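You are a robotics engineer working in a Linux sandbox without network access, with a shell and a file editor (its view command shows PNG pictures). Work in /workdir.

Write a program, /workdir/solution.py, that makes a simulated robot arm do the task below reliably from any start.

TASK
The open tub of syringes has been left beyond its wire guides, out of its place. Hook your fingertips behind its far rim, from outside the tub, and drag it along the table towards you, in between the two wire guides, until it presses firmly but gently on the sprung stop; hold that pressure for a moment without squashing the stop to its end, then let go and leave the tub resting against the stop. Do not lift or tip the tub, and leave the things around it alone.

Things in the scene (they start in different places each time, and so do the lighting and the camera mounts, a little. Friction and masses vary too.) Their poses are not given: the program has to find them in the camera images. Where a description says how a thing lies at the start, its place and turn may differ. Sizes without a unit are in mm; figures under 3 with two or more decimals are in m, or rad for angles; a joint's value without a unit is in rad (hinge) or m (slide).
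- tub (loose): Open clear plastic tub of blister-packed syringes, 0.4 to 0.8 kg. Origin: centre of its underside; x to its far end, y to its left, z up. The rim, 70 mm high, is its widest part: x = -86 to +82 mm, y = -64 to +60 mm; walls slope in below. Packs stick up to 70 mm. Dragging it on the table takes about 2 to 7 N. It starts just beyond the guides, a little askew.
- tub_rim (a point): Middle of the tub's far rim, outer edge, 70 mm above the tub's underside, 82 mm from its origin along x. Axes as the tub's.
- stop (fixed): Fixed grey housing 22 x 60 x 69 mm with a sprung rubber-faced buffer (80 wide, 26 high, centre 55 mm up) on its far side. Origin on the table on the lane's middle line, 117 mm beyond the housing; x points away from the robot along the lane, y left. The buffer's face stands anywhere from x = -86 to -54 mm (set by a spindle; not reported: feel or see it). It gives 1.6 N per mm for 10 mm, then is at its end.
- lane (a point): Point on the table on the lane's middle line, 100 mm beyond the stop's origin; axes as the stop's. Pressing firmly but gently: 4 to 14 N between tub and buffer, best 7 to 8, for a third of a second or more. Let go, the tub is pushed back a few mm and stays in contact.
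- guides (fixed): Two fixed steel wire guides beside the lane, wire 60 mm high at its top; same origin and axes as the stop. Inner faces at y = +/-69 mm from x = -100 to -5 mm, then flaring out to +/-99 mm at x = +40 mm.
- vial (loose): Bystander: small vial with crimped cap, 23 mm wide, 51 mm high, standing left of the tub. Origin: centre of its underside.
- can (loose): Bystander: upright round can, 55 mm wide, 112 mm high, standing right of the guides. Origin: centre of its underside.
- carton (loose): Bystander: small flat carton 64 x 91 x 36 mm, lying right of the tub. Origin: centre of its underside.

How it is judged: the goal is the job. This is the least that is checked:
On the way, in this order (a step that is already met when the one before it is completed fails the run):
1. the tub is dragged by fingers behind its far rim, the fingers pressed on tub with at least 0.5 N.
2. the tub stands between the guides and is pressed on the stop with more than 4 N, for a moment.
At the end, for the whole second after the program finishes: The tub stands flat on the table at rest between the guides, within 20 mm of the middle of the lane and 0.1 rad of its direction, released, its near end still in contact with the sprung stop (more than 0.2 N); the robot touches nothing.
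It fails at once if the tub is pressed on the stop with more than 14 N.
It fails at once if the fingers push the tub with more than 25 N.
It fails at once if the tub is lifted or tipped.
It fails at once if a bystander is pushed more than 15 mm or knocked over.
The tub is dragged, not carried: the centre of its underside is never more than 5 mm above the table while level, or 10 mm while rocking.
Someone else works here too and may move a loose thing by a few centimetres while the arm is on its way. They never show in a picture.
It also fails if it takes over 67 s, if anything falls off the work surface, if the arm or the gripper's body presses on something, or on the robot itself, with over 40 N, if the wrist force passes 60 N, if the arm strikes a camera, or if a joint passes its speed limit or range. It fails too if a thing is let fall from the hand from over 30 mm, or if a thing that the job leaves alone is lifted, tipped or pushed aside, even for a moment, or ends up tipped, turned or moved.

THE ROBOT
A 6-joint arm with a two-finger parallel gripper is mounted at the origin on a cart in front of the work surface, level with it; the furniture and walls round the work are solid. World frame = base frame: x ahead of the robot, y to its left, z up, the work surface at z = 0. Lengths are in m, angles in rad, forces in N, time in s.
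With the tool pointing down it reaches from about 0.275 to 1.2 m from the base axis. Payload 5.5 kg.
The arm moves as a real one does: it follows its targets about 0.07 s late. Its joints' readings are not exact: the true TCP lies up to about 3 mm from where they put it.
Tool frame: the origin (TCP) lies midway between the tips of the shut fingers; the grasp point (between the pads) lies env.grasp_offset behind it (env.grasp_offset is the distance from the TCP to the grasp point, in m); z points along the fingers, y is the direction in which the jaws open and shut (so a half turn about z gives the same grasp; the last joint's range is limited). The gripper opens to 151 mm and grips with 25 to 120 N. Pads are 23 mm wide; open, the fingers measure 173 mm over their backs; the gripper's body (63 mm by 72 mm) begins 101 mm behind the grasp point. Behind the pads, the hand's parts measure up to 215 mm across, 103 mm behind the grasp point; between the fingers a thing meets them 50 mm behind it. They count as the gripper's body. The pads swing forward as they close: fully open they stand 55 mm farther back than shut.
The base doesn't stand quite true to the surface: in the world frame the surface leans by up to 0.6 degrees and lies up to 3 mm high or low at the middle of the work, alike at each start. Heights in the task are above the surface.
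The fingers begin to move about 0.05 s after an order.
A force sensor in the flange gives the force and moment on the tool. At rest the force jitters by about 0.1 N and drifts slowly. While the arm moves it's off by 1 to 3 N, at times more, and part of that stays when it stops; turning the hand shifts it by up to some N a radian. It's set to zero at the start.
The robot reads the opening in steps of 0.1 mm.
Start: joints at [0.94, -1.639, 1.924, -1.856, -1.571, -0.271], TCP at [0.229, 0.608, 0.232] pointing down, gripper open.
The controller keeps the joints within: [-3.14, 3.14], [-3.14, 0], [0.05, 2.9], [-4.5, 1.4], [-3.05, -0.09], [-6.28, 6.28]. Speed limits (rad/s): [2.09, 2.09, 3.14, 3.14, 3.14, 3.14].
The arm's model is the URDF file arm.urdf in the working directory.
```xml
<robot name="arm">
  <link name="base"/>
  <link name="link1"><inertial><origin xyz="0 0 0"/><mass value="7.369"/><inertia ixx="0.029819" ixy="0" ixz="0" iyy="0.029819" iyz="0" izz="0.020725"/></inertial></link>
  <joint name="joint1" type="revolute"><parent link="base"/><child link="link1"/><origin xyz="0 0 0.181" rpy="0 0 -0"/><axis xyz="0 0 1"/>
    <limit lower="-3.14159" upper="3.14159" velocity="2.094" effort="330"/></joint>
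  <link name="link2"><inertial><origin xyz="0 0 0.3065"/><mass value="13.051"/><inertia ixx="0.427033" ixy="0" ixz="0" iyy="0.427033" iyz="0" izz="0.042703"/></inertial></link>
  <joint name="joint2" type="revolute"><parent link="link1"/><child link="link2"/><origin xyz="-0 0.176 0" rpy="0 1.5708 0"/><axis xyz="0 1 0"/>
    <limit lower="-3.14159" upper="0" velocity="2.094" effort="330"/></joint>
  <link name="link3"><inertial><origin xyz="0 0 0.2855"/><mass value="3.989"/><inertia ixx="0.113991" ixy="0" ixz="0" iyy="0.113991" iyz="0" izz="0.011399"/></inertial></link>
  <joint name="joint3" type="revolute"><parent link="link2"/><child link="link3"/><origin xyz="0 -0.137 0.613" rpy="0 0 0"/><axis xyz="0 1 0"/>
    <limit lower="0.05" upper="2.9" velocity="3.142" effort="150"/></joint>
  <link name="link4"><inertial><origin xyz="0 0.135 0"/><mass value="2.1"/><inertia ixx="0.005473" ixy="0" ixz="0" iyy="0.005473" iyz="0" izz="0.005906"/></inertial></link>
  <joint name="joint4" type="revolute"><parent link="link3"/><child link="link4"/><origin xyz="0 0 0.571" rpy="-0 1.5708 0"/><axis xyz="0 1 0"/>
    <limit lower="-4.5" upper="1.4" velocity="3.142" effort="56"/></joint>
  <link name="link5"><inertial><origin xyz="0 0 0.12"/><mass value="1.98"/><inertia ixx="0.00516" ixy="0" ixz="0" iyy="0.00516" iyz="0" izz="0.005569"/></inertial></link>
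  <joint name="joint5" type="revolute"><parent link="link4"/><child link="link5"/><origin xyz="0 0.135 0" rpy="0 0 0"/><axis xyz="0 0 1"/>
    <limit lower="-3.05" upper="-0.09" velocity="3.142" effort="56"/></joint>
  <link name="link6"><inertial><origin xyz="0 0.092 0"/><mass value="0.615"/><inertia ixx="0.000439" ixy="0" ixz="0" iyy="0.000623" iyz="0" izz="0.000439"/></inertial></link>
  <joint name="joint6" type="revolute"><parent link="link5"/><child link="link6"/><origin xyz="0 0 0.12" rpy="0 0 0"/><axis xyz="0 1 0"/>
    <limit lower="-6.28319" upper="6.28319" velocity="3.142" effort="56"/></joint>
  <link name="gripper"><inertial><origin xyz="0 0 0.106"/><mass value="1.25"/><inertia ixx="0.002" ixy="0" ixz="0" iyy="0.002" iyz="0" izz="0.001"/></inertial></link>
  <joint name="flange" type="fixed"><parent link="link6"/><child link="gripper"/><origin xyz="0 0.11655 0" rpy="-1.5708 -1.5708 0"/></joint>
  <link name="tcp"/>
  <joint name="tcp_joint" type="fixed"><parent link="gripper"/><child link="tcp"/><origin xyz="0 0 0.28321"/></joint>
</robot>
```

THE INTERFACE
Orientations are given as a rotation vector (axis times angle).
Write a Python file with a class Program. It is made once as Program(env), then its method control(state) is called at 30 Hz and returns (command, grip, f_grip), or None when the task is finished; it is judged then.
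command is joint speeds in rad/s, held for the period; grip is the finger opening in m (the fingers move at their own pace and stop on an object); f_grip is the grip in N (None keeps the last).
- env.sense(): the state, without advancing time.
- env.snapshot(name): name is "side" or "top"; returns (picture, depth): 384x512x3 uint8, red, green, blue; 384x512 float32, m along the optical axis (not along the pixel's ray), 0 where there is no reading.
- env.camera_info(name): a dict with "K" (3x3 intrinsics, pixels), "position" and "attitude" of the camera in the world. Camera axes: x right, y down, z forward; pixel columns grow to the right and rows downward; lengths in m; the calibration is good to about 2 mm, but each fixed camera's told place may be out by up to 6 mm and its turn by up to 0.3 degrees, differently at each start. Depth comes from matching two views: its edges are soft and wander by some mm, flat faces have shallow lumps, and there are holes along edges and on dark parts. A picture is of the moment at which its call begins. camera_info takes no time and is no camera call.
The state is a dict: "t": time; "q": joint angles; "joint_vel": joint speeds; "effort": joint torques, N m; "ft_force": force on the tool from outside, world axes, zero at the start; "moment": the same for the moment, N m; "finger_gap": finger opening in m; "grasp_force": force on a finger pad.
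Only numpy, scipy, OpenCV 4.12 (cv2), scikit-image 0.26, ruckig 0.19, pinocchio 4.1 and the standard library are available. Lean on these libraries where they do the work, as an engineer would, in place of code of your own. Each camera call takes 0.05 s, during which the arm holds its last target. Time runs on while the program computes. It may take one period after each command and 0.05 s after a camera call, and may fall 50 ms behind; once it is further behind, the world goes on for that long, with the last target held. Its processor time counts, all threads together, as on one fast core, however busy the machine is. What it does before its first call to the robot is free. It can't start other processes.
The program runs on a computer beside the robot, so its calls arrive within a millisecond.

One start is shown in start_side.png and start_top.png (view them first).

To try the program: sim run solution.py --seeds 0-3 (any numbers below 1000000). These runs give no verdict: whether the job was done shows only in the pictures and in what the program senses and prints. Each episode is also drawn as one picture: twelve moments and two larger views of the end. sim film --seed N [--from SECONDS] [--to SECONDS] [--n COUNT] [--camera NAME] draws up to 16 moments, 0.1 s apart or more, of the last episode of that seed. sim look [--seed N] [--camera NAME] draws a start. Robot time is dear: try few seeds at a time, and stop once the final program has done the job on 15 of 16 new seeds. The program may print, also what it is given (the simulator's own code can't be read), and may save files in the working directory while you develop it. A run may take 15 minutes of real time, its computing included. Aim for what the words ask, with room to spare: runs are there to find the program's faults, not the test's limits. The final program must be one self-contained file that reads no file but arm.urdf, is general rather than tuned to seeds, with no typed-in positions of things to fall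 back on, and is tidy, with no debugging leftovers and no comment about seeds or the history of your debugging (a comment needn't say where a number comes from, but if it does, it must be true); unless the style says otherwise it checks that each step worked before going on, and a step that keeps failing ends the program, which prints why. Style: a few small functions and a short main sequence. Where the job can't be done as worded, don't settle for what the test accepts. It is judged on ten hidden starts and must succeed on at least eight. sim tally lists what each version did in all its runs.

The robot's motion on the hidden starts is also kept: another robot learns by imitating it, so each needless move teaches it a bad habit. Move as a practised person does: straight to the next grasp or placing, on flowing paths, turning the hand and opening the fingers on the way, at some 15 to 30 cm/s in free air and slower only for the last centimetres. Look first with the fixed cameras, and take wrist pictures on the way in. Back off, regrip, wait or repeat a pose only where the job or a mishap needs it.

View /workdir/start_side.png

View /workdir/start_top.png

```bash
cd /workdir; ls -la; sim --help; sim run --help; sim look --help; sim film --help; nproc; python3 -c "import matplotlib; print(matplotlib.__version__)"
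```

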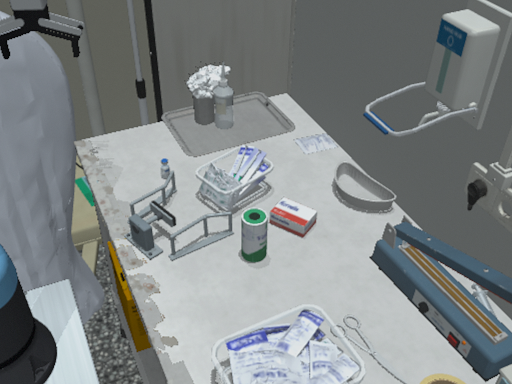

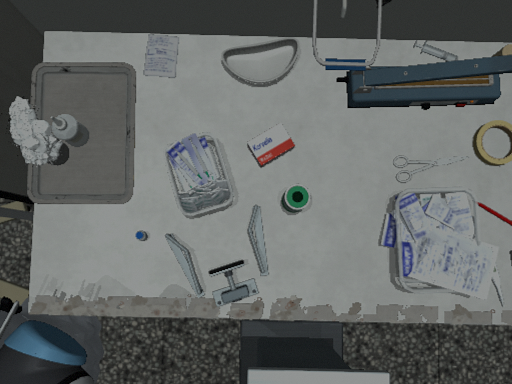

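```text
total 572
drwxr-xr-x  3 agent agent   4096 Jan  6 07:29 .
drwxr-xr-x 23 root  root    4096 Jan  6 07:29 ..
-rw-r--r--  1 agent agent   2863 Jan  1  1970 arm.urdf
drwxr-xr-x  2 agent agent   4096 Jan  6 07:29 pics
-rw-r--r--  1 agent agent 284008 Jan  1  1970 start_side.png
-rw-r--r--  1 agent agent 281953 Jan  1  1970 start_top.png
usage: sim [-h] {run,look,film,tally} ...

positional arguments:
  {run,look,film,tally}

options:
  -h, --help            show this help message and exit
usage: sim run [-h] [--seeds SEEDS] [--film] program

positional arguments:
  program

options:
  -h, --help     show this help message and exit
  --seeds SEEDS
  --film
usage: sim look [-h] [--seed SEED] [--camera CAMERA]

options:
  -h, --help       show this help message and exit
  --seed SEED
  --camera CAMERA
usage: sim film [-h] [--seed SEED] [--from START] [--to STOP] [--n N]
                [--camera CAMERA]

options:
  -h, --help       show this help message and exit
  --seed SEED
  --from START
  --to STOP
  --n N
  --camera CAMERA
4
Traceback (most recent call last):
  File "<string>", line 1, in <module>
    import matplotlib; print(matplotlib.__version__)
    ^^^^^^^^^^^^^^^^^
ModuleNotFoundError: No module named 'matplotlib'
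```

```bash
cd /workdir; mkdir -p data; cat > probe.py <<'E'
import numpy as np, pickle, time
class Program:
    def __init__(s, env):
        d={}
        for n in ("top","side"):
            d[n]=[env.snapshot(n) for _ in range(3)]; d[n+"_info"]=env.camera_info(n)
        d["state"]=env.sense(); d["go"]=env.grasp_offset
        print(d["top_info"],d["side_info"],d["state"],d["go"],[a for a in dir(env) if a[0]!="_"])
        pickle.dump(d,open("/workdir/data/%d.pkl"%(time.time()*1000),"wb"))
    def control(s, st): return None
E
sim run probe.py --seeds 0-5; ls data pics; sim tally
```

```text
seed 0: ran (1.6 s)
  peaks (forces smoothed over 0.04 s; joint_speed as a share of its limit): {'wrist_N': 0.03, 'joint_speed': 0.0}
  printed:
    {'K': array([[599.96271349,   0.        , 245.80962636],
           [  0.        , 599.96271349, 185.73516014],
           [  0.        ,   0.        ,   1.        ]]), 'position': array([0.42922965, 0.20365596, 1.37913447]), 'attitude': array([-2.16834642,  2.16225597, -0.12319554])} {'K': array([[576.21731492,   0.        , 254.86817275],
           [  0.        , 576.21731492, 196.89217668],
           [  0.        ,   0.        ,   1.        ]]), 'position': array([ 0.13286346, -0.73970278,  0.90995477]), 'attitude': array([-2.21169351,  0.52526103, -0.21282546])} {'t': 0.3, 'q': array([ 0.94000127, -1.6386994 ,  1.92419972, -1.85630133, -1.57079933,
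           -0.27099971]), 'joint_vel': array([ 0.00091397,  0.00215998, -0.00100225,  0.00143116, -0.0007891 ,
           -0.00113269]), 'effort': array([-3.68752566e-01, -4.04579303e+01, -4.72398533e+01, -4.55530876e+00,
           -2.16442356e-02, -3.07404364e-02]), 'ft_force': array([-0.10523918, -0.00652395, -0.07312306]), 'moment': array([-0.00498173,  0.00126165,  0.00469814]), 'grasp_force': 0.0, 'finger_gap': 0.15079199999999998} 0.018 ['Unreachable', 'camera_info', 'grasp_offset', 'sense', 'snapshot']
seed 1: ran (1.6 s)
  peaks (forces smoothed over 0.04 s; joint_speed as a share of its limit): {'wrist_N': 0.03, 'joint_speed': 0.0}
  printed:
    {'K': array([[599.96271349,   0.        , 245.80962636],
           [  0.        , 599.96271349, 185.73516014],
           [  0.        ,   0.        ,   1.        ]]), 'position': array([0.42897558, 0.19296217, 1.37465996]), 'attitude': array([-2.15939189,  2.2007271 , -0.1016147 ])} {'K': array([[576.21731492,   0.        , 254.86817275],
           [  0.        , 576.21731492, 196.89217668],
           [  0.        ,   0.        ,   1.        ]]), 'position': array([ 0.15060226, -0.73469466,  0.93303434]), 'attitude': array([-2.24947912,  0.50782211, -0.20919772])} {'t': 0.3, 'q': array([ 0.93999914, -1.63870141,  1.92420252, -1.85629646, -1.57079757,
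           -0.27099872]), 'joint_vel': array([ 0.00138154, -0.00040539, -0.00099737, -0.00075377, -0.00124992,
           -0.00032436]), 'effort': array([-3.58865187e-01, -4.04189998e+01, -4.72680780e+01, -4.49377337e+00,
            3.68424333e-03, -3.50788419e-02]), 'ft_force': array([-0.1596779 , -0.12883575,  0.00670027]), 'moment': array([-0.00402817, -0.00432408, -0.0065099 ]), 'grasp_force': 0.0, 'finger_gap': 0.15079199999999998} 0.018 ['Unreachable', 'camera_info', 'grasp_offset', 'sense', 'snapshot']
seed 2: ran (1.6 s)
  peaks (forces smoothed over 0.04 s; joint_speed as a share of its limit): {'wrist_N': 0.03, 'joint_speed': 0.0}
  printed:
    {'K': array([[599.96271349,   0.        , 245.80962636],
           [  0.        , 599.96271349, 185.73516014],
           [  0.        ,   0.        ,   1.        ]]), 'position': array([0.41544307, 0.18545824, 1.40362648]), 'attitude': array([-2.13199223,  2.19607983, -0.11265598])} {'K': array([[576.21731492,   0.        , 254.86817275],
           [  0.        , 576.21731492, 196.89217668],
           [  0.        ,   0.        ,   1.        ]]), 'position': array([ 0.155648  , -0.73975083,  0.92809078]), 'attitude': array([-2.20759718,  0.50128617, -0.21093045])} {'t': 0.3, 'q': array([ 0.93999943, -1.63869793,  1.92419928, -1.85630127, -1.57080044,
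           -0.27099874]), 'joint_vel': array([ 0.00015382, -0.00022364, -0.00230056, -0.00140455,  0.00034191,
           -0.00211849]), 'effort': array([-3.52815443e-01, -4.04704603e+01, -4.72365141e+01, -4.50057198e+00,
           -1.93348482e-02, -5.16936360e-02]), 'ft_force': array([ 0.10575041, -0.1556096 ,  0.01056236]), 'moment': array([-0.00714974,  0.0062955 , -0.00037694]), 'grasp_force': 0.0, 'finger_gap': 0.15079199999999998} 0.018 ['Unreachable', 'camera_info', 'grasp_offset', 'sense', 'snapshot']
seed 3: ran (1.6 s)
  peaks (forces smoothed over 0.04 s; joint_speed as a share of its limit): {'wrist_N': 0.03, 'joint_speed': 0.0}
  printed:
    {'K': array([[599.96271349,   0.        , 245.80962636],
           [  0.        , 599.96271349, 185.73516014],
           [  0.        ,   0.        ,   1.        ]]), 'position': array([0.43065866, 0.18502846, 1.39844067]), 'attitude': array([-2.15822366,  2.18565656, -0.09961414])} {'K': array([[576.21731492,   0.        , 254.86817275],
           [  0.        , 576.21731492, 196.89217668],
           [  0.        ,   0.        ,   1.        ]]), 'position': array([ 0.1325788 , -0.74220986,  0.92494498]), 'attitude': array([-2.23190212,  0.46973873, -0.243785  ])} {'t': 0.3, 'q': array([ 0.94000098, -1.63870103,  1.92419978, -1.8562993 , -1.57079992,
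           -0.2709972 ]), 'joint_vel': array([-9.78546349e-04, -5.80194658e-04,  2.34511778e-05, -1.48749830e-03,
           -1.43892151e-04, -6.69479285e-04]), 'effort': array([-2.94783915e-01, -4.04462835e+01, -4.72266936e+01, -4.47864450e+00,
            5.05903811e-03, -5.93788662e-02]), 'ft_force': array([-0.03469252,  0.04960399, -0.06101188]), 'moment': array([ 0.00060199,  0.00896042, -0.00159959]), 'grasp_force': 0.0, 'finger_gap': 0.15079199999999998} 0.018 ['Unreachable', 'camera_info', 'grasp_offset', 'sense', 'snapshot']
seed 4: ran (1.6 s)
  peaks (forces smoothed over 0.04 s; joint_speed as a share of its limit): {'wrist_N': 0.03, 'joint_speed': 0.0}
  printed:
    {'K': array([[599.96271349,   0.        , 245.80962636],
           [  0.        , 599.96271349, 185.73516014],
           [  0.        ,   0.        ,   1.        ]]), 'position': array([0.4311426 , 0.19116646, 1.37124425]), 'attitude': array([-2.13124475,  2.20149452, -0.13124827])} {'K': array([[576.21731492,   0.        , 254.86817275],
           [  0.        , 576.21731492, 196.89217668],
           [  0.        ,   0.        ,   1.        ]]), 'position': array([ 0.13962343, -0.73342384,  0.93366978]), 'attitude': array([-2.23266121,  0.49168769, -0.24129479])} {'t': 0.3, 'q': array([ 0.93999992, -1.63869983,  1.92420064, -1.85629929, -1.57079936,
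           -0.27100208]), 'joint_vel': array([ 0.0007597 ,  0.00044859, -0.00019782, -0.00156498, -0.00098896,
           -0.0008404 ]), 'effort': array([-3.46613280e-01, -4.04718450e+01, -4.72874528e+01, -4.56366115e+00,
            2.62118410e-02, -1.52635731e-02]), 'ft_force': array([ 0.12980538, -0.22859571, -0.00050386]), 'moment': array([-0.00985561,  0.00299427, -0.00243357]), 'grasp_force': 0.0, 'finger_gap': 0.15079199999999998} 0.018 ['Unreachable', 'camera_info', 'grasp_offset', 'sense', 'snapshot']
seed 5: ran (1.6 s)
  peaks (forces smoothed over 0.04 s; joint_speed as a share of its limit): {'wrist_N': 0.03, 'joint_speed': 0.0}
  printed:
    {'K': array([[599.96271349,   0.        , 245.80962636],
           [  0.        , 599.96271349, 185.73516014],
           [  0.        ,   0.        ,   1.        ]]), 'position': array([0.40576525, 0.19137247, 1.40142462]), 'attitude': array([-2.14037448,  2.18279891, -0.13273594])} {'K': array([[576.21731492,   0.        , 254.86817275],
           [  0.        , 576.21731492, 196.89217668],
           [  0.        ,   0.        ,   1.        ]]), 'position': array([ 0.16146237, -0.74489876,  0.91884808]), 'attitude': array([-2.21809763,  0.47633929, -0.19423884])} {'t': 0.3, 'q': array([ 0.94000112, -1.63870122,  1.92419945, -1.85629914, -1.57079967,
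           -0.27099969]), 'joint_vel': array([-0.00068074, -0.00107049,  0.00178465, -0.00156775, -0.00113199,
            0.00150935]), 'effort': array([-3.25303924e-01, -4.05020203e+01, -4.72919454e+01, -4.46698490e+00,
            1.90663187e-02, -9.40206880e-03]), 'ft_force': array([ 0.08306869, -0.03401678, -0.03180939]), 'moment': array([-0.00778834, -0.00443062, -0.00157645]), 'grasp_force': 0.0, 'finger_gap': 0.15079199999999998} 0.018 ['Unreachable', 'camera_info', 'grasp_offset', 'sense', 'snapshot']
6 run
data:
1799220725358.pkl
1799220725594.pkl
1799220725639.pkl
1799220725875.pkl
1799220738035.pkl
1799220738237.pkl

pics:
version 1, probe.py: 6 runs, on seeds 0-5; peak wrist force 0 N, highest fall 0 mm, largest shift of a thing to be left alone 0 mm
The program as it stands hasn't run.
```

```bash
cd /workdir; cat > viz.py <<'E'
import numpy as np, pickle, glob, cv2
from scipy.spatial.transform import Rotation as R
def cloud(dep,info):
    K=info['K'];v,u=np.indices(dep.shape)
    P=np.stack([(u-K[0,2])/K[0,0]*dep,(v-K[1,2])/K[1,1]*dep,dep],-1)
    return P@R.from_rotvec(info['attitude']).as_matrix().T+info['position']
fs=sorted(glob.glob('data/1*.pkl'))
if __name__=="__main__":
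  ims=[];ims2=[];ims3=[]
  for f in fs:
    d=pickle.load(open(f,'rb'))
    rgb,dep=d['top'][0];P=cloud(dep,d['top_info'])
    h=cv2.applyColorMap(np.clip((P[...,2]+.01)/.11*255,0,255).astype('u1'),cv2.COLORMAP_TURBO);h[dep==0]=0
    ims.append(rgb[...,::-1]);ims2.append(h)
    print(np.std(d['top'][0][1]-d['top'][1][1],where=(d['top'][0][1]>0)&(d['top'][1][1]>0)))
    rgb,dep=d['side'][0];P=cloud(dep,d['side_info'])
    h=cv2.applyColorMap(np.clip((P[...,2]+.01)/.11*255,0,255).astype('u1'),cv2.COLORMAP_TURBO);h[dep==0]=0
    ims3.append(h)
  g=lambda I:np.vstack([np.hstack(I[:3]),np.hstack(I[3:])])
  cv2.imwrite('a.png',np.vstack([g(ims),g(ims2)]));cv2.imwrite('b.png',g(ims3))
E
python3 viz.py
```

View /workdir/a.png

View /workdir/b.png

```text
0.0064492463
0.0067030103
0.006462289
0.0063151894
0.0062945876
0.0070124296
```

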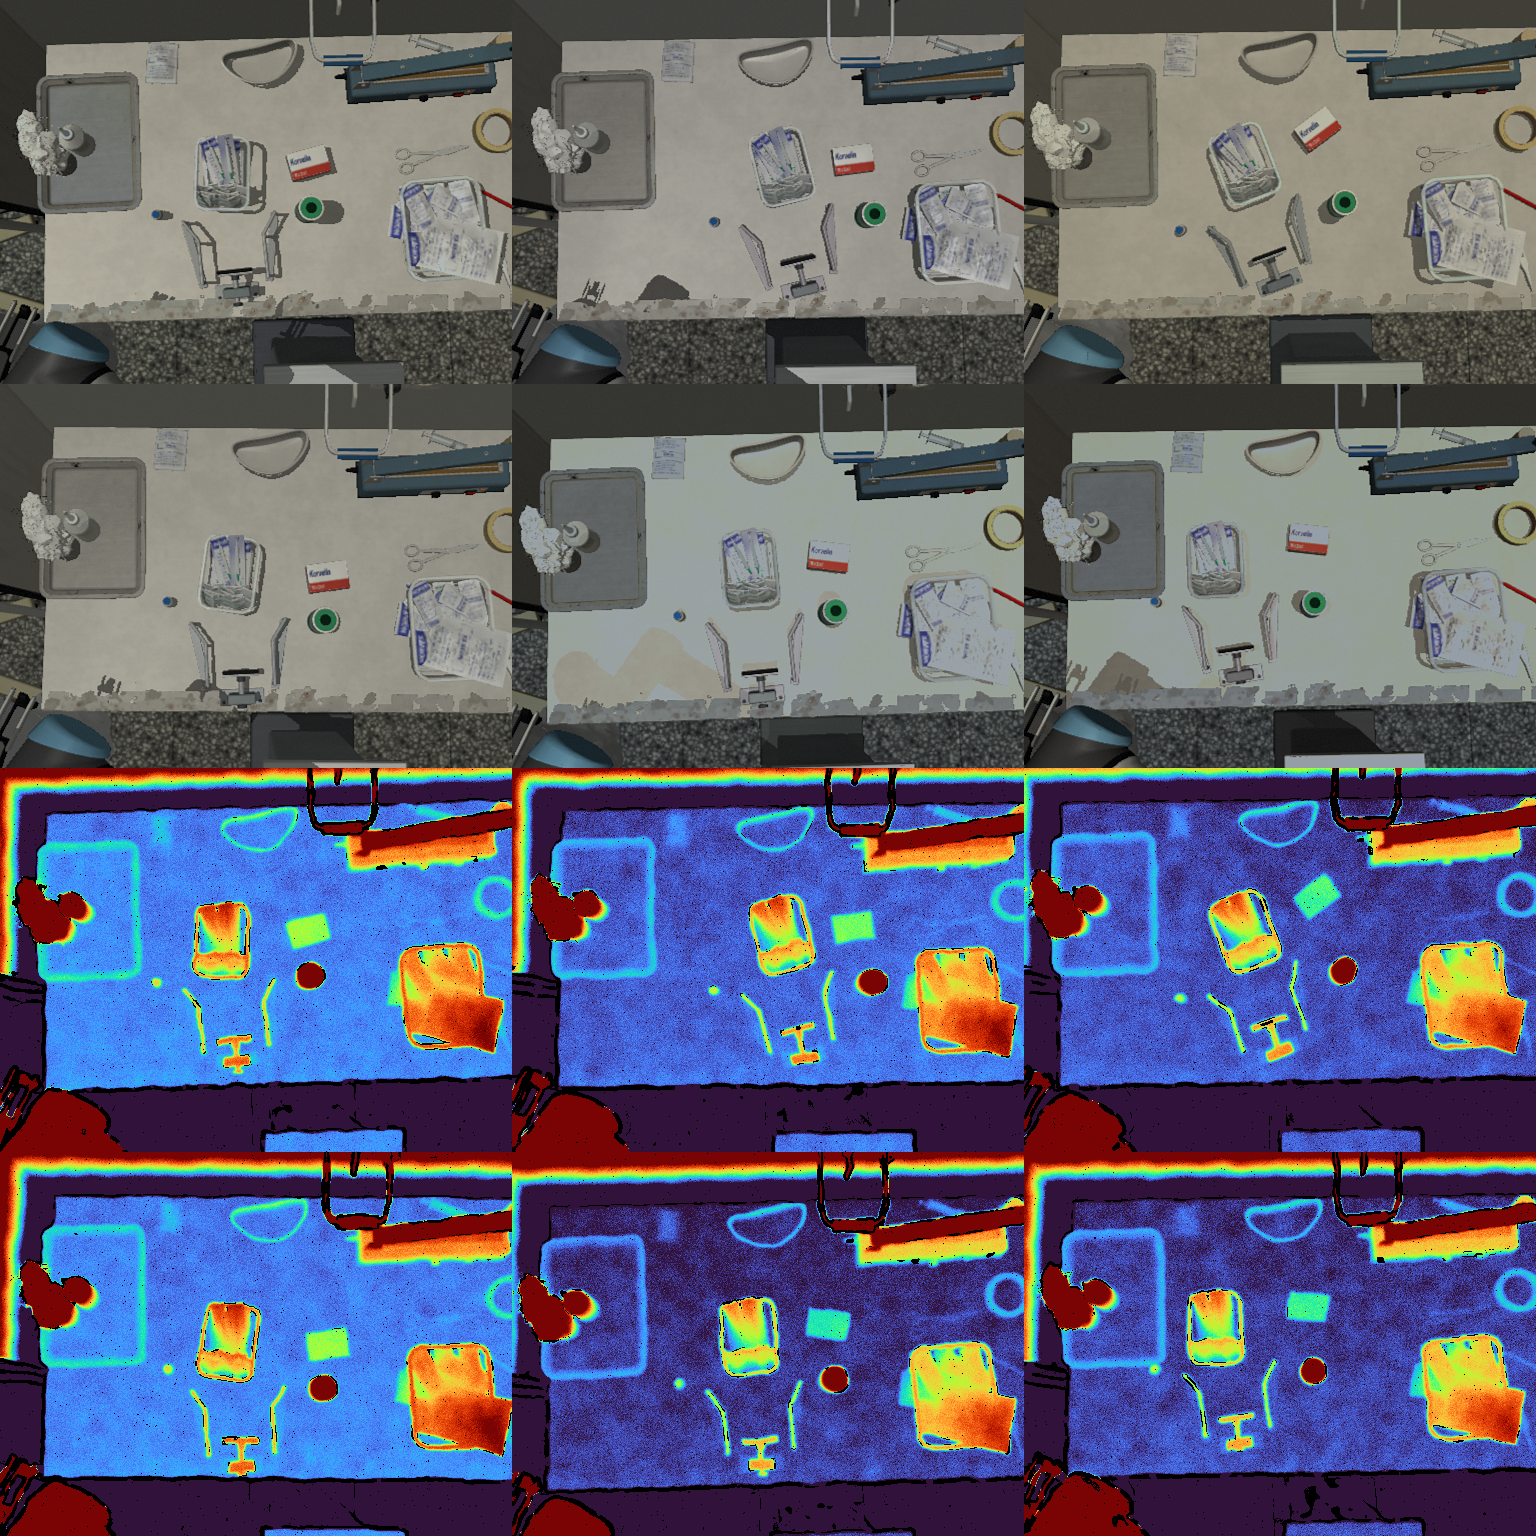

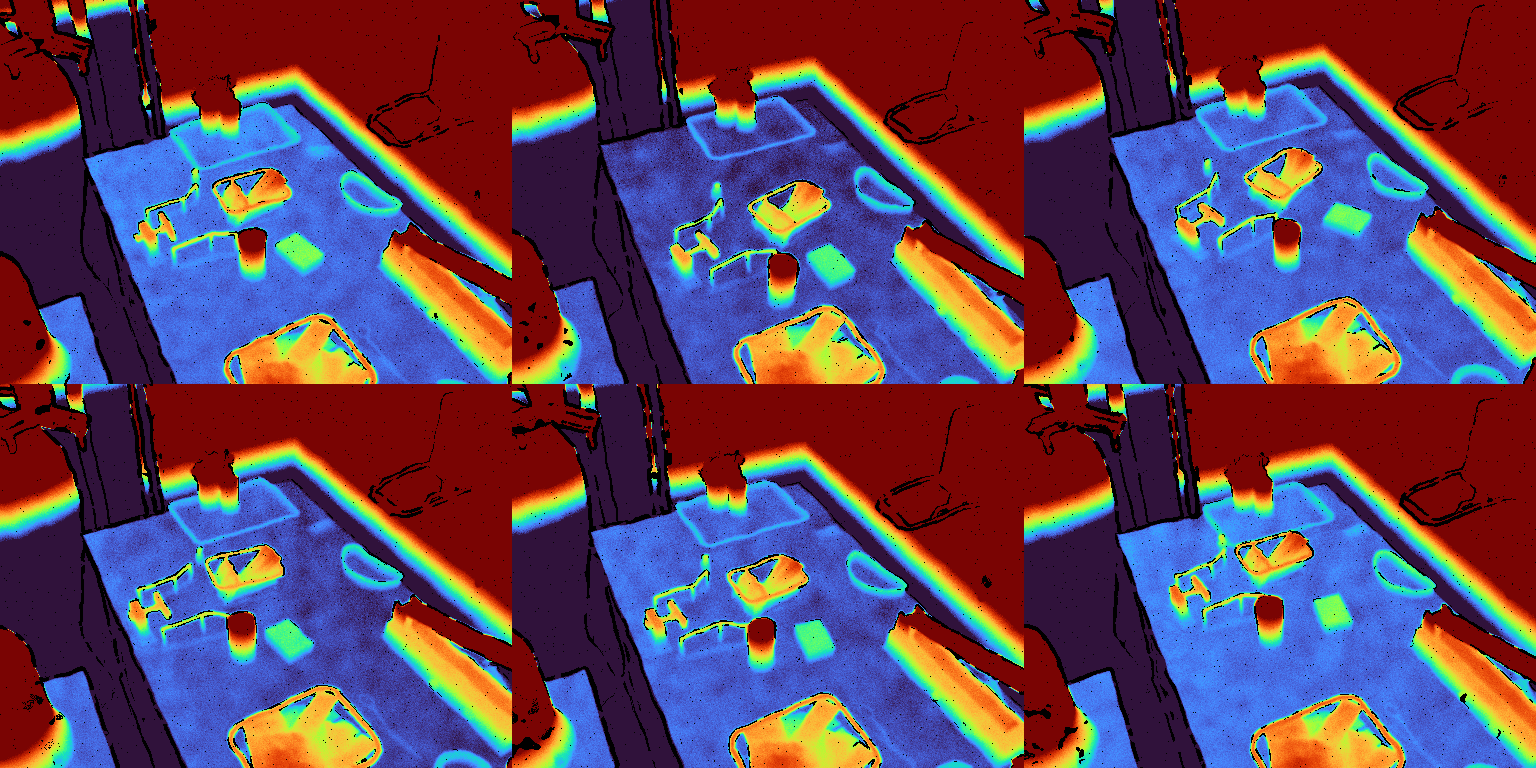

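```bash
cd /workdir; cat > viz2.py <<'E'
from viz import *
rows=[]
for f in (fs[0],fs[4]):
    d=pickle.load(open(f,'rb'));row=[]
    for n in ('top','side'):
        rgb,dep=d[n][0];P=cloud(dep,d[n+'_info'])
        m=(dep>0)&(abs(P[...,2])<.02)&(P[...,0]>.42)&(P[...,0]<.9)&(abs(P[...,1]-.15)<.3)
        A=np.c_[P[m][:,:2],np.ones(m.sum())];c=np.linalg.lstsq(A,P[m][:,2],rcond=None)[0];print(n,c)
        h=P[...,2]-(P[...,0]*c[0]+P[...,1]*c[1]+c[2])
        m=(dep>0)&(h>.02);o=np.argsort(h[m]);Q=P[m][o];H=h[m][o]
        im=np.zeros((900,600,3),'u1');col=cv2.applyColorMap(np.clip(H/.1*255,0,255).astype('u1')[:,None],cv2.COLORMAP_TURBO)[:,0]
        for q,cc in zip(Q,col): cv2.circle(im,(int((.37-q[1])*2000),int((.8-q[0])*2000)),2,cc.tolist(),-1)
        row.append(im)
    row.append(cv2.resize(d['top'][0][0][125:325,165:298,::-1],(600,900),interpolation=cv2.INTER_CUBIC))
    rows.append(np.hstack(row))
cv2.imwrite('a.png',np.vstack(rows))
cv2.imwrite('b.png',cv2.resize(cv2.imread('start_side.png')[130:280,110:330],None,fx=6,fy=6,interpolation=cv2.INTER_CUBIC))
E
python3 viz2.py; sim look --seed 0 --camera nope
```

View /workdir/a.png

View /workdir/b.png

```text
top [-0.00294748  0.00139856  0.0096777 ]
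side [-0.00303757  0.0057767   0.0057497 ]
top [-0.00495773  0.00154633 -0.00150627]
side [-0.00556567  0.00428602  0.00466061]
refused: cameras: side, top
```

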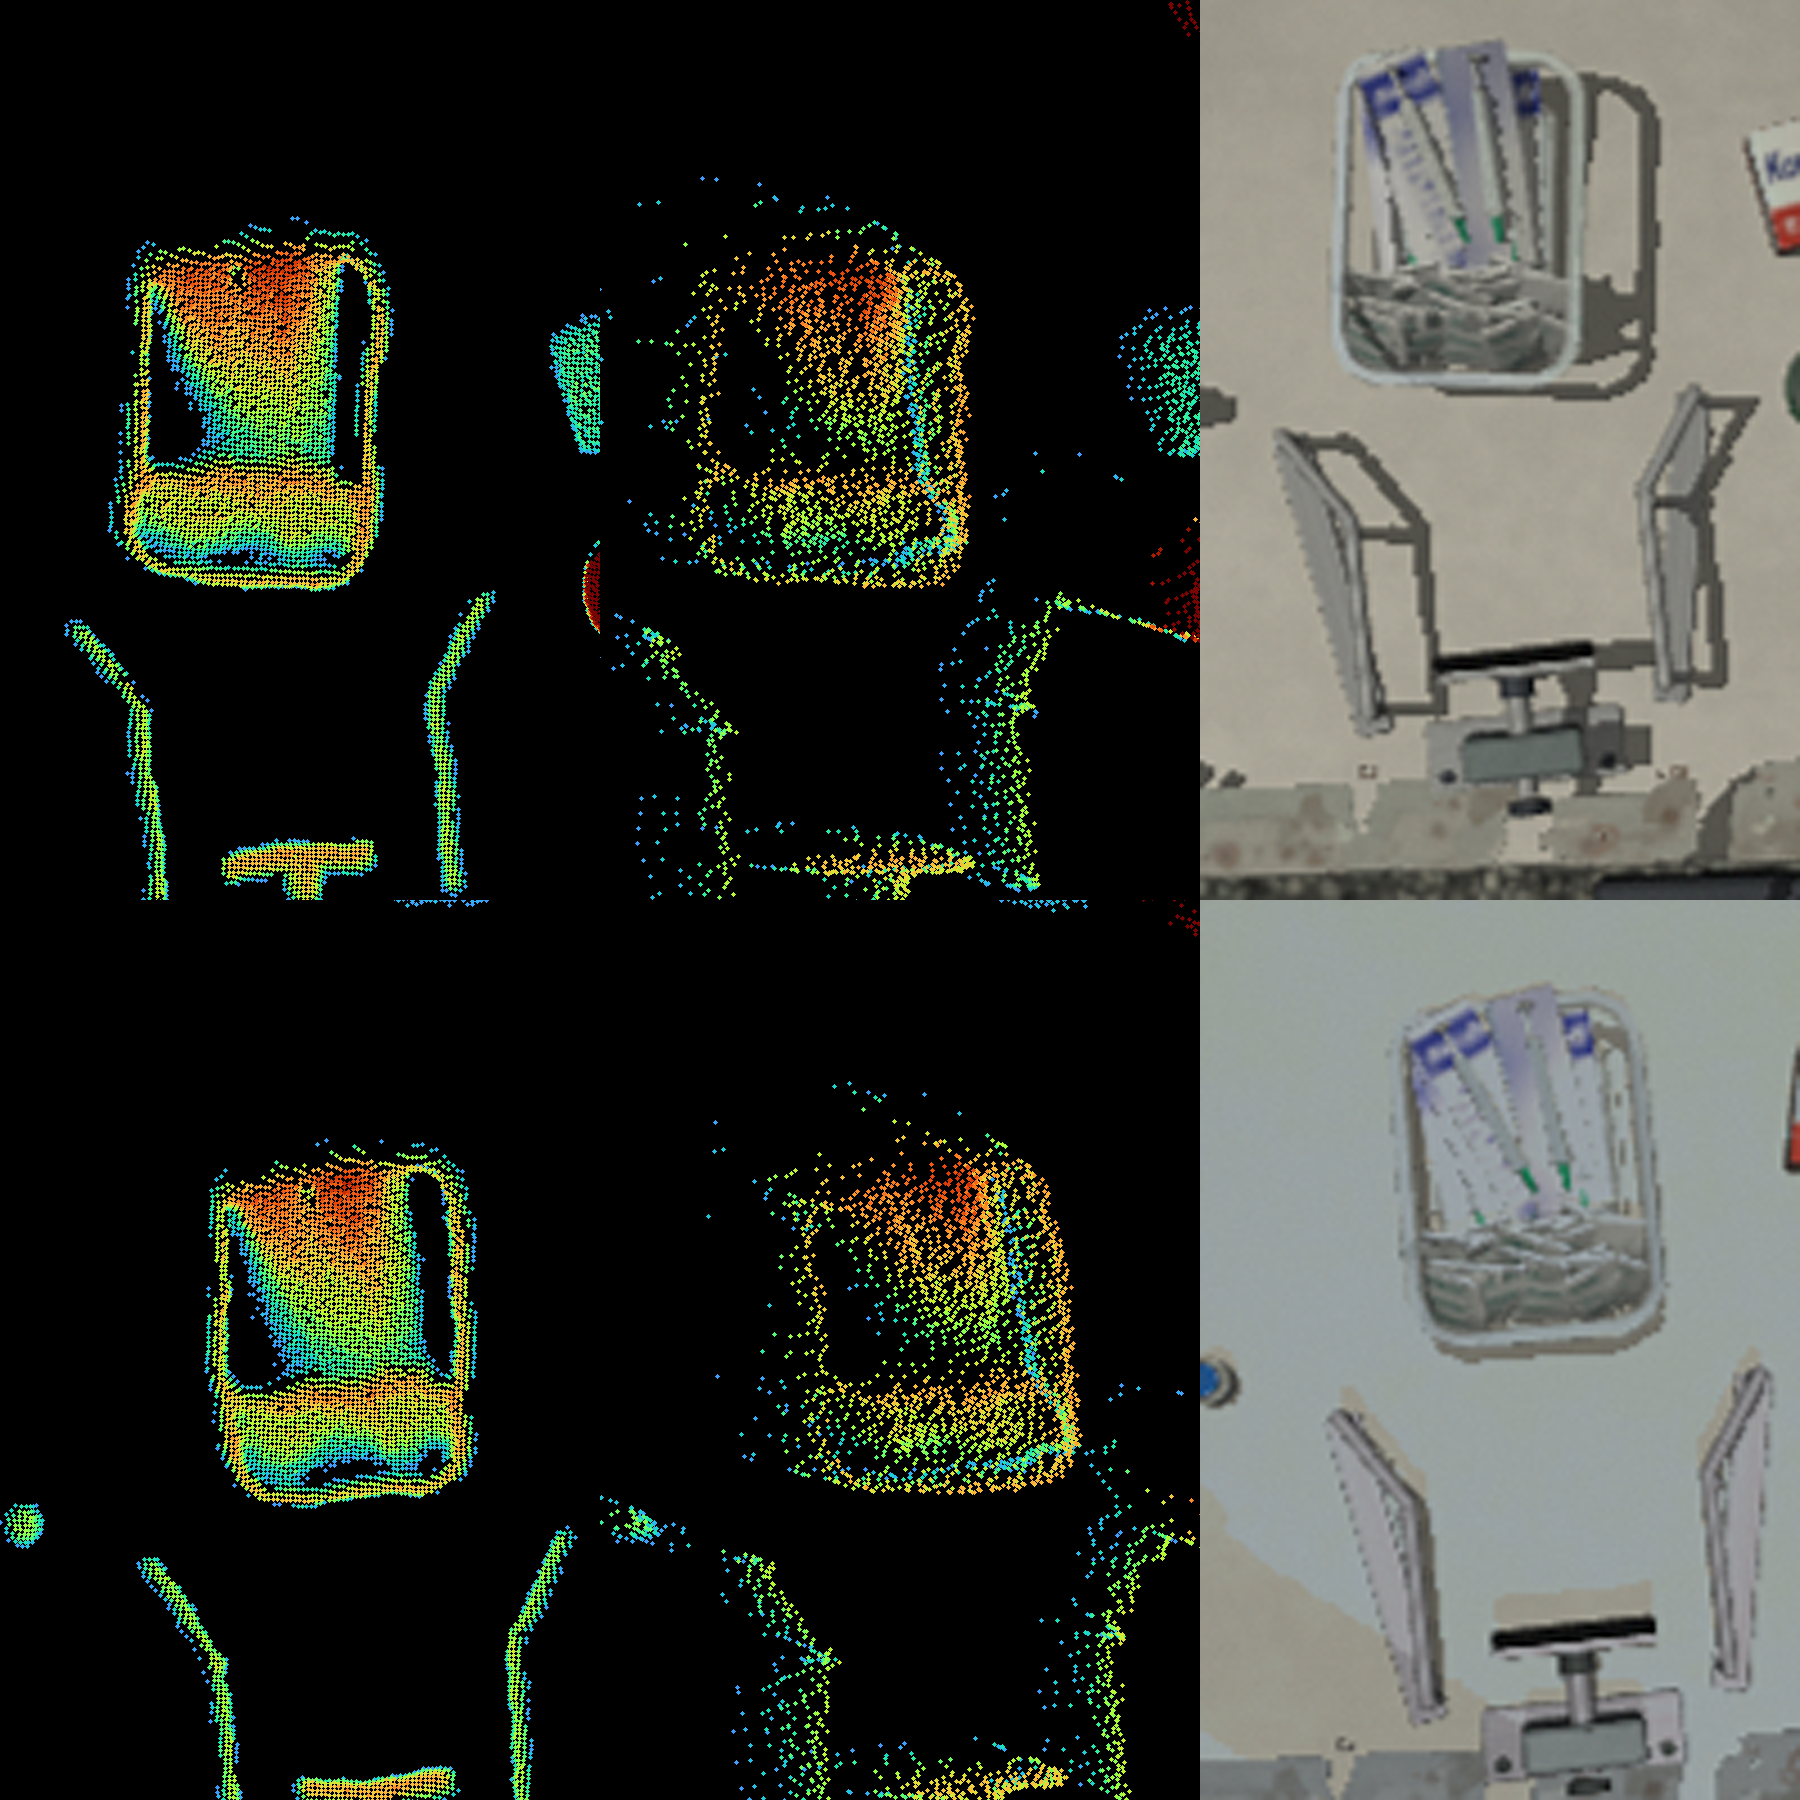

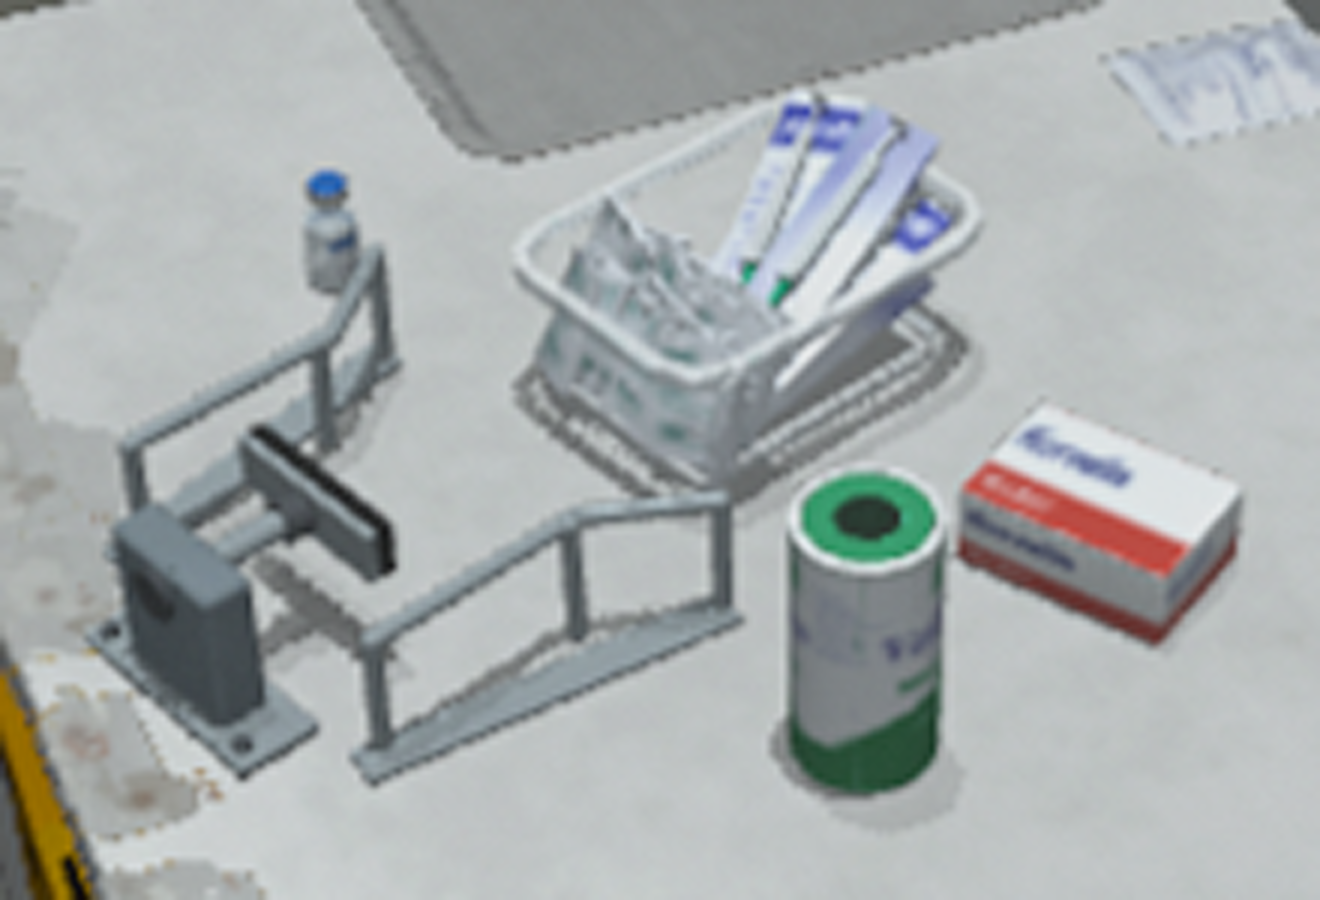

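```bash
cd /workdir; cat > perc.py <<'E'
import cv2
import numpy as np
from scipy import ndimage, optimize
from scipy.spatial.transform import Rotation

cv2.setNumThreads(1)

RIM_HEIGHT, RIM_HALF, RIM_CORNER = 0.070, np.array([0.084, 0.062]), 0.024
WIRE_HEIGHT = 0.060
BUFFER_TOP, BUFFER_RANGE = 0.068, (-0.086, -0.054)


def place(pose, points):
    """Points given in the planar frame `pose` (x, y, yaw), in its parent frame."""
    c, s = np.cos(pose[2]), np.sin(pose[2])
    return np.asarray(points) @ np.array([[c, s], [-s, c]]) + pose[:2]


def relative(frame, pose):
    """The planar `pose` as seen from `frame`."""
    return np.r_[place((0, 0, -frame[2]), pose[:2] - frame[:2]), pose[2] - frame[2]]


def compose(frame, pose):
    """The planar `pose`, given in `frame`, in that frame's parent."""
    return np.r_[place(frame, pose[:2]), frame[2] + pose[2]]


def polyline(corners, step=0.004):
    """Evenly spaced points along a chain of corners."""
    corners = np.asarray(corners)
    along = np.r_[0, np.cumsum(np.linalg.norm(np.diff(corners, axis=0), axis=1))]
    at = np.arange(0, along[-1], step)
    return np.stack([np.interp(at, along, axis) for axis in corners.T], 1)


def template(high, low):
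    """Points with weights that score 1 where `high` is raised and `low` is bare."""
    high, low = np.vstack(high), np.vstack(low)
    return np.vstack([high, low]), np.r_[np.full(len(high), 1 / len(high)), np.full(len(low), -1 / len(low))]


def tub_template():
    def outline(margin):
        angle = np.linspace(0.01, 2 * np.pi + 0.01, 41)
        ray = np.c_[np.cos(angle), np.sin(angle)]
        return polyline(np.sign(ray) * (RIM_HALF - RIM_CORNER) + ray * (RIM_CORNER + margin))
    return template([outline(-0.003)], [outline(0.006)])


def lane_template():
    def wires(shift):
        left = polyline([(-0.100, 0.072), (-0.005, 0.072), (0.040, 0.102)]) + (0, shift)
        return np.vstack([left, left * (1, -1)])
    housing = polyline([(-0.128, -0.028), (-0.128, 0.028)])
    return template([wires(0), housing], [wires(-0.012), wires(0.012), housing - (0.02, 0)])


class Camera:
    """A fixed camera that measures heights above the table as it sees the table."""

    def __init__(self, env, name):
        self.env, self.name = env, name
        info = env.camera_info(name)
        self.K, self.position = info["K"], info["position"]
        self.R = Rotation.from_rotvec(info["attitude"]).as_matrix()
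        self.table = None

    def look(self):
        self.picture, depth = self.env.snapshot(self.name)
        if self.table is None:
            self.fit_table(depth)
        height = depth * self.rise + self.above_table
        seen = ((depth > 0) & (height < 0.11)).astype(np.float32)
        self.height = cv2.GaussianBlur(height * seen, (5, 5), 0.7) / (cv2.GaussianBlur(seen, (5, 5), 0.7) + 1e-6)

    def fit_table(self, depth):
        v, u = np.indices(depth.shape)
        rays = np.dstack([u, v, np.ones_like(u)]) @ (self.R @ np.linalg.inv(self.K)).T
        points = (rays * depth[..., None] + self.position)[::4, ::4].reshape(-1, 3)
        points = points[points[:, 0] > 0.275]
        basis = np.c_[points[:, :2], np.ones(len(points))]
        self.table = np.zeros(3)
        for band in (0.02, 0.01, 0.006, 0.005):
            near = abs(points[:, 2] - basis @ self.table) < band
            self.table = np.linalg.lstsq(basis[near], points[near, 2], rcond=None)[0]
        normal = np.r_[-self.table[:2], 1]
        self.rise = (rays @ normal).astype(np.float32)
        self.above_table = float(self.position @ normal - self.table[2])

    def sample(self, image, xy, level):
        """Values of `image` where points `level` above the table appear."""
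        z = xy @ self.table[:2] + self.table[2] + level
        pixel = (np.concatenate([xy, z[..., None]], -1) - self.position) @ self.R @ self.K.T
        return ndimage.map_coordinates(image, [pixel[..., 1] / pixel[..., 2], pixel[..., 0] / pixel[..., 2]], order=1)

    def locate(self, shape, level, guess, reach, turn, cell=0.004):
        """Pose and score of the best match of `shape` within `reach` and `turn` of `guess`."""
        points, weights = shape
        raised = np.clip((self.height / level - 0.3) / 0.7, 0, 1)
        half = int(np.linalg.norm(points, axis=1).max() / cell) + 2
        span = int(reach / cell)
        grid = np.moveaxis(np.mgrid[-span - half:span + half + 1, -span - half:span + half + 1], 0, -1)
        plan = self.sample(raised, grid * cell + guess[:2], level)
        candidates = []
        for yaw in guess[2] + np.arange(-turn, turn + 0.01, 0.05):
            kernel = np.zeros((2 * half + 1,) * 2, np.float32)
            np.add.at(kernel, tuple(np.rint(place((0, 0, yaw), points) / cell).astype(int).T + half), weights)
            _, score, _, (j, i) = cv2.minMaxLoc(cv2.matchTemplate(plan, kernel, cv2.TM_CCORR))
            candidates.append((score, guess[0] + (i - span) * cell, guess[1] + (j - span) * cell, yaw))
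        start = np.array(max(candidates)[1:])
        best = optimize.minimize(
            lambda pose: -weights @ self.sample(raised, place(pose, points), level), start, method="Nelder-Mead",
            options={"initial_simplex": start + np.vstack([np.zeros(3), np.diag([0.002, 0.002, 0.02])]),
                     "xatol": 5e-4, "fatol": 1e-3, "maxfev": 80})
        return best.x, -best.fun


def find_buffer(camera, lane):
    """Place along the lane of the buffer's face: the far edge of its black rubber."""
    x = np.arange(BUFFER_RANGE[0] - 0.008, BUFFER_RANGE[1] + 0.004, 0.0005)
    grid = np.stack(np.meshgrid(x, np.linspace(-0.03, 0.03, 21)), -1)
    grey = camera.sample(camera.picture.mean(2), place(lane, grid), BUFFER_TOP).mean(0)
    return x[np.argmin(ndimage.gaussian_filter1d(grey, 3))] + 0.003
E
cat > t1.py <<'E'
from perc import *
import pickle,glob,time
np.set_printoptions(precision=4,suppress=True)
class Env:
    def __init__(s,f): s.d=pickle.load(open(f,'rb'));s.i=0
    def camera_info(s,n): return s.d[n+'_info']
    def snapshot(s,n): return s.d[n][s.i]
T,L=tub_template(),lane_template()
acc={k:[] for k in range(6)}
for f in sorted(glob.glob('data/1*.pkl')):
    e=Env(f);top=Camera(e,'top');side=Camera(e,'side')
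    for e.i in range(2):
        t0=time.time();top.look();side.look();t1=time.time()
        lane,sl=top.locate(L,WIRE_HEIGHT,np.array([.55,.15,0]),.35,.7);t2=time.time()
        tub,st=top.locate(T,RIM_HEIGHT,compose(lane,(.14,0,0)),.08,.5);t3=time.time()
        tub2,st2=side.locate(T,RIM_HEIGHT,tub,.07,.4)
        lane2,sl2=side.locate(L,WIRE_HEIGHT,lane,.03,.1)
        print(lane,round(sl,2),relative(lane,tub),round(st,2),relative(tub,tub2),round(st2,2),relative(lane,lane2),round(sl2,2),round(find_buffer(top,lane),4),np.diff([t0,t1,t2,t3]))
    g=np.moveaxis(np.mgrid[.16:-.16:-.0005,.12:-.12:-.0005],0,-1)
    for k,(c,p,lv,im) in enumerate([(top,tub,.07,0),(top,tub,.07,1),(side,tub2,.07,0),(side,tub2,.07,1),(top,lane,.06,0),(top,lane,.064,1)]):
        acc[k].append(c.sample(c.picture.mean(2) if im else c.height*2550,place(p,g),lv))
out=[]
for k in range(6):
    a=np.clip(np.mean(acc[k],0),0,255).astype('u1')
    a=cv2.cvtColor(a,cv2.COLOR_GRAY2BGR) if k%2 else cv2.applyColorMap(a,cv2.COLORMAP_TURBO)
    for p,w in zip(*(T if k<4 else L)): cv2.circle(a,(int((.12-p[1])*2000),int((.16-p[0])*2000)),1,(0,0,255) if w>0 else (255,255,255),-1)
    out.append(a)
cv2.imwrite('a.png',np.vstack([np.hstack(out[0::2]),np.hstack(out[1::2])]))
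E
OMP_NUM_THREADS=1 python3 t1.py
```

View /workdir/a.png

```text
[0.4547 0.2251 0.082 ] 0.7 [ 0.1363  0.005  -0.1374] 0.68 [-0.0022  0.0053 -0.0062] 0.6 [-0.006   0.0027  0.0016] 0.65 -0.0795 [0.0745 0.0628 0.0408]
[0.4537 0.2256 0.0751] 0.69 [ 0.1366  0.0057 -0.1059] 0.71 [-0.0024  0.0053 -0.0352] 0.55 [-0.0058  0.0024  0.0015] 0.65 -0.0785 [0.004  0.054  0.0407]
[0.4495 0.116  0.2257] 0.7 [ 0.1496 -0.0153  0.0031] 0.76 [0.0017 0.0001 0.0217] 0.64 [ 0.0026  0.0004 -0.0147] 0.68 -0.056 [0.0426 0.0356 0.0243]
[0.4494 0.1164 0.2285] 0.71 [ 0.1501 -0.0166 -0.002 ] 0.71 [0.0015 0.0011 0.002 ] 0.64 [ 0.0024  0.0003 -0.0135] 0.69 -0.056 [0.0034 0.0395 0.0299]
[0.4492 0.2091 0.335 ] 0.72 [ 0.1455 -0.0204  0.0135] 0.77 [-0.0015 -0.0156  0.0437] 0.61 [-0.0043 -0.0188  0.0129] 0.68 -0.0555 [0.0385 0.039  0.0258]
[0.4491 0.2088 0.3311] 0.71 [ 0.1463 -0.0201  0.0102] 0.76 [-0.0023 -0.0153  0.0318] 0.61 [-0.0029 -0.0185 -0.0004] 0.7 -0.055 [0.0033 0.0355 0.0231]
[0.425  0.216  0.0536] 0.73 [ 0.1425  0.0151 -0.1957] 0.73 [-0.0067 -0.0009  0.0082] 0.61 [-0.0115 -0.0022  0.0115] 0.65 -0.0675 [0.0501 0.0435 0.0252]
[0.4246 0.2167 0.0524] 0.72 [ 0.1434  0.0142 -0.1771] 0.72 [-0.0064 -0.001  -0.0104] 0.58 [-0.0137 -0.0028  0.0276] 0.67 -0.067 [0.0045 0.0391 0.0346]
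[0.4314 0.1874 0.0731] 0.69 [ 0.152   0.0001 -0.026 ] 0.7 [ 0.0011 -0.0048  0.0599] 0.61 [-0.0002 -0.0074 -0.0079] 0.67 -0.069 [0.0607 0.0444 0.0313]
[0.4339 0.1879 0.0726] 0.71 [ 0.1495 -0.0004 -0.025 ] 0.68 [ 0.0013 -0.0053  0.0228] 0.62 [-0.0027 -0.0079 -0.0058] 0.67 -0.0715 [0.0044 0.0467 0.0278]
[0.4604 0.2734 0.1214] 0.72 [ 0.1335  0.0181 -0.0968] 0.71 [-0.0046 -0.0006  0.0105] 0.55 [-0.0047 -0.0018  0.0203] 0.67 -0.0665 [0.0484 0.0426 0.0249]
[0.4603 0.2735 0.12  ] 0.7 [ 0.1337  0.0186 -0.096 ] 0.72 [-0.0047  0.0008  0.0122] 0.51 [-0.0043 -0.0027  0.0127] 0.66 -0.0665 [0.0041 0.0363 0.0267]
```

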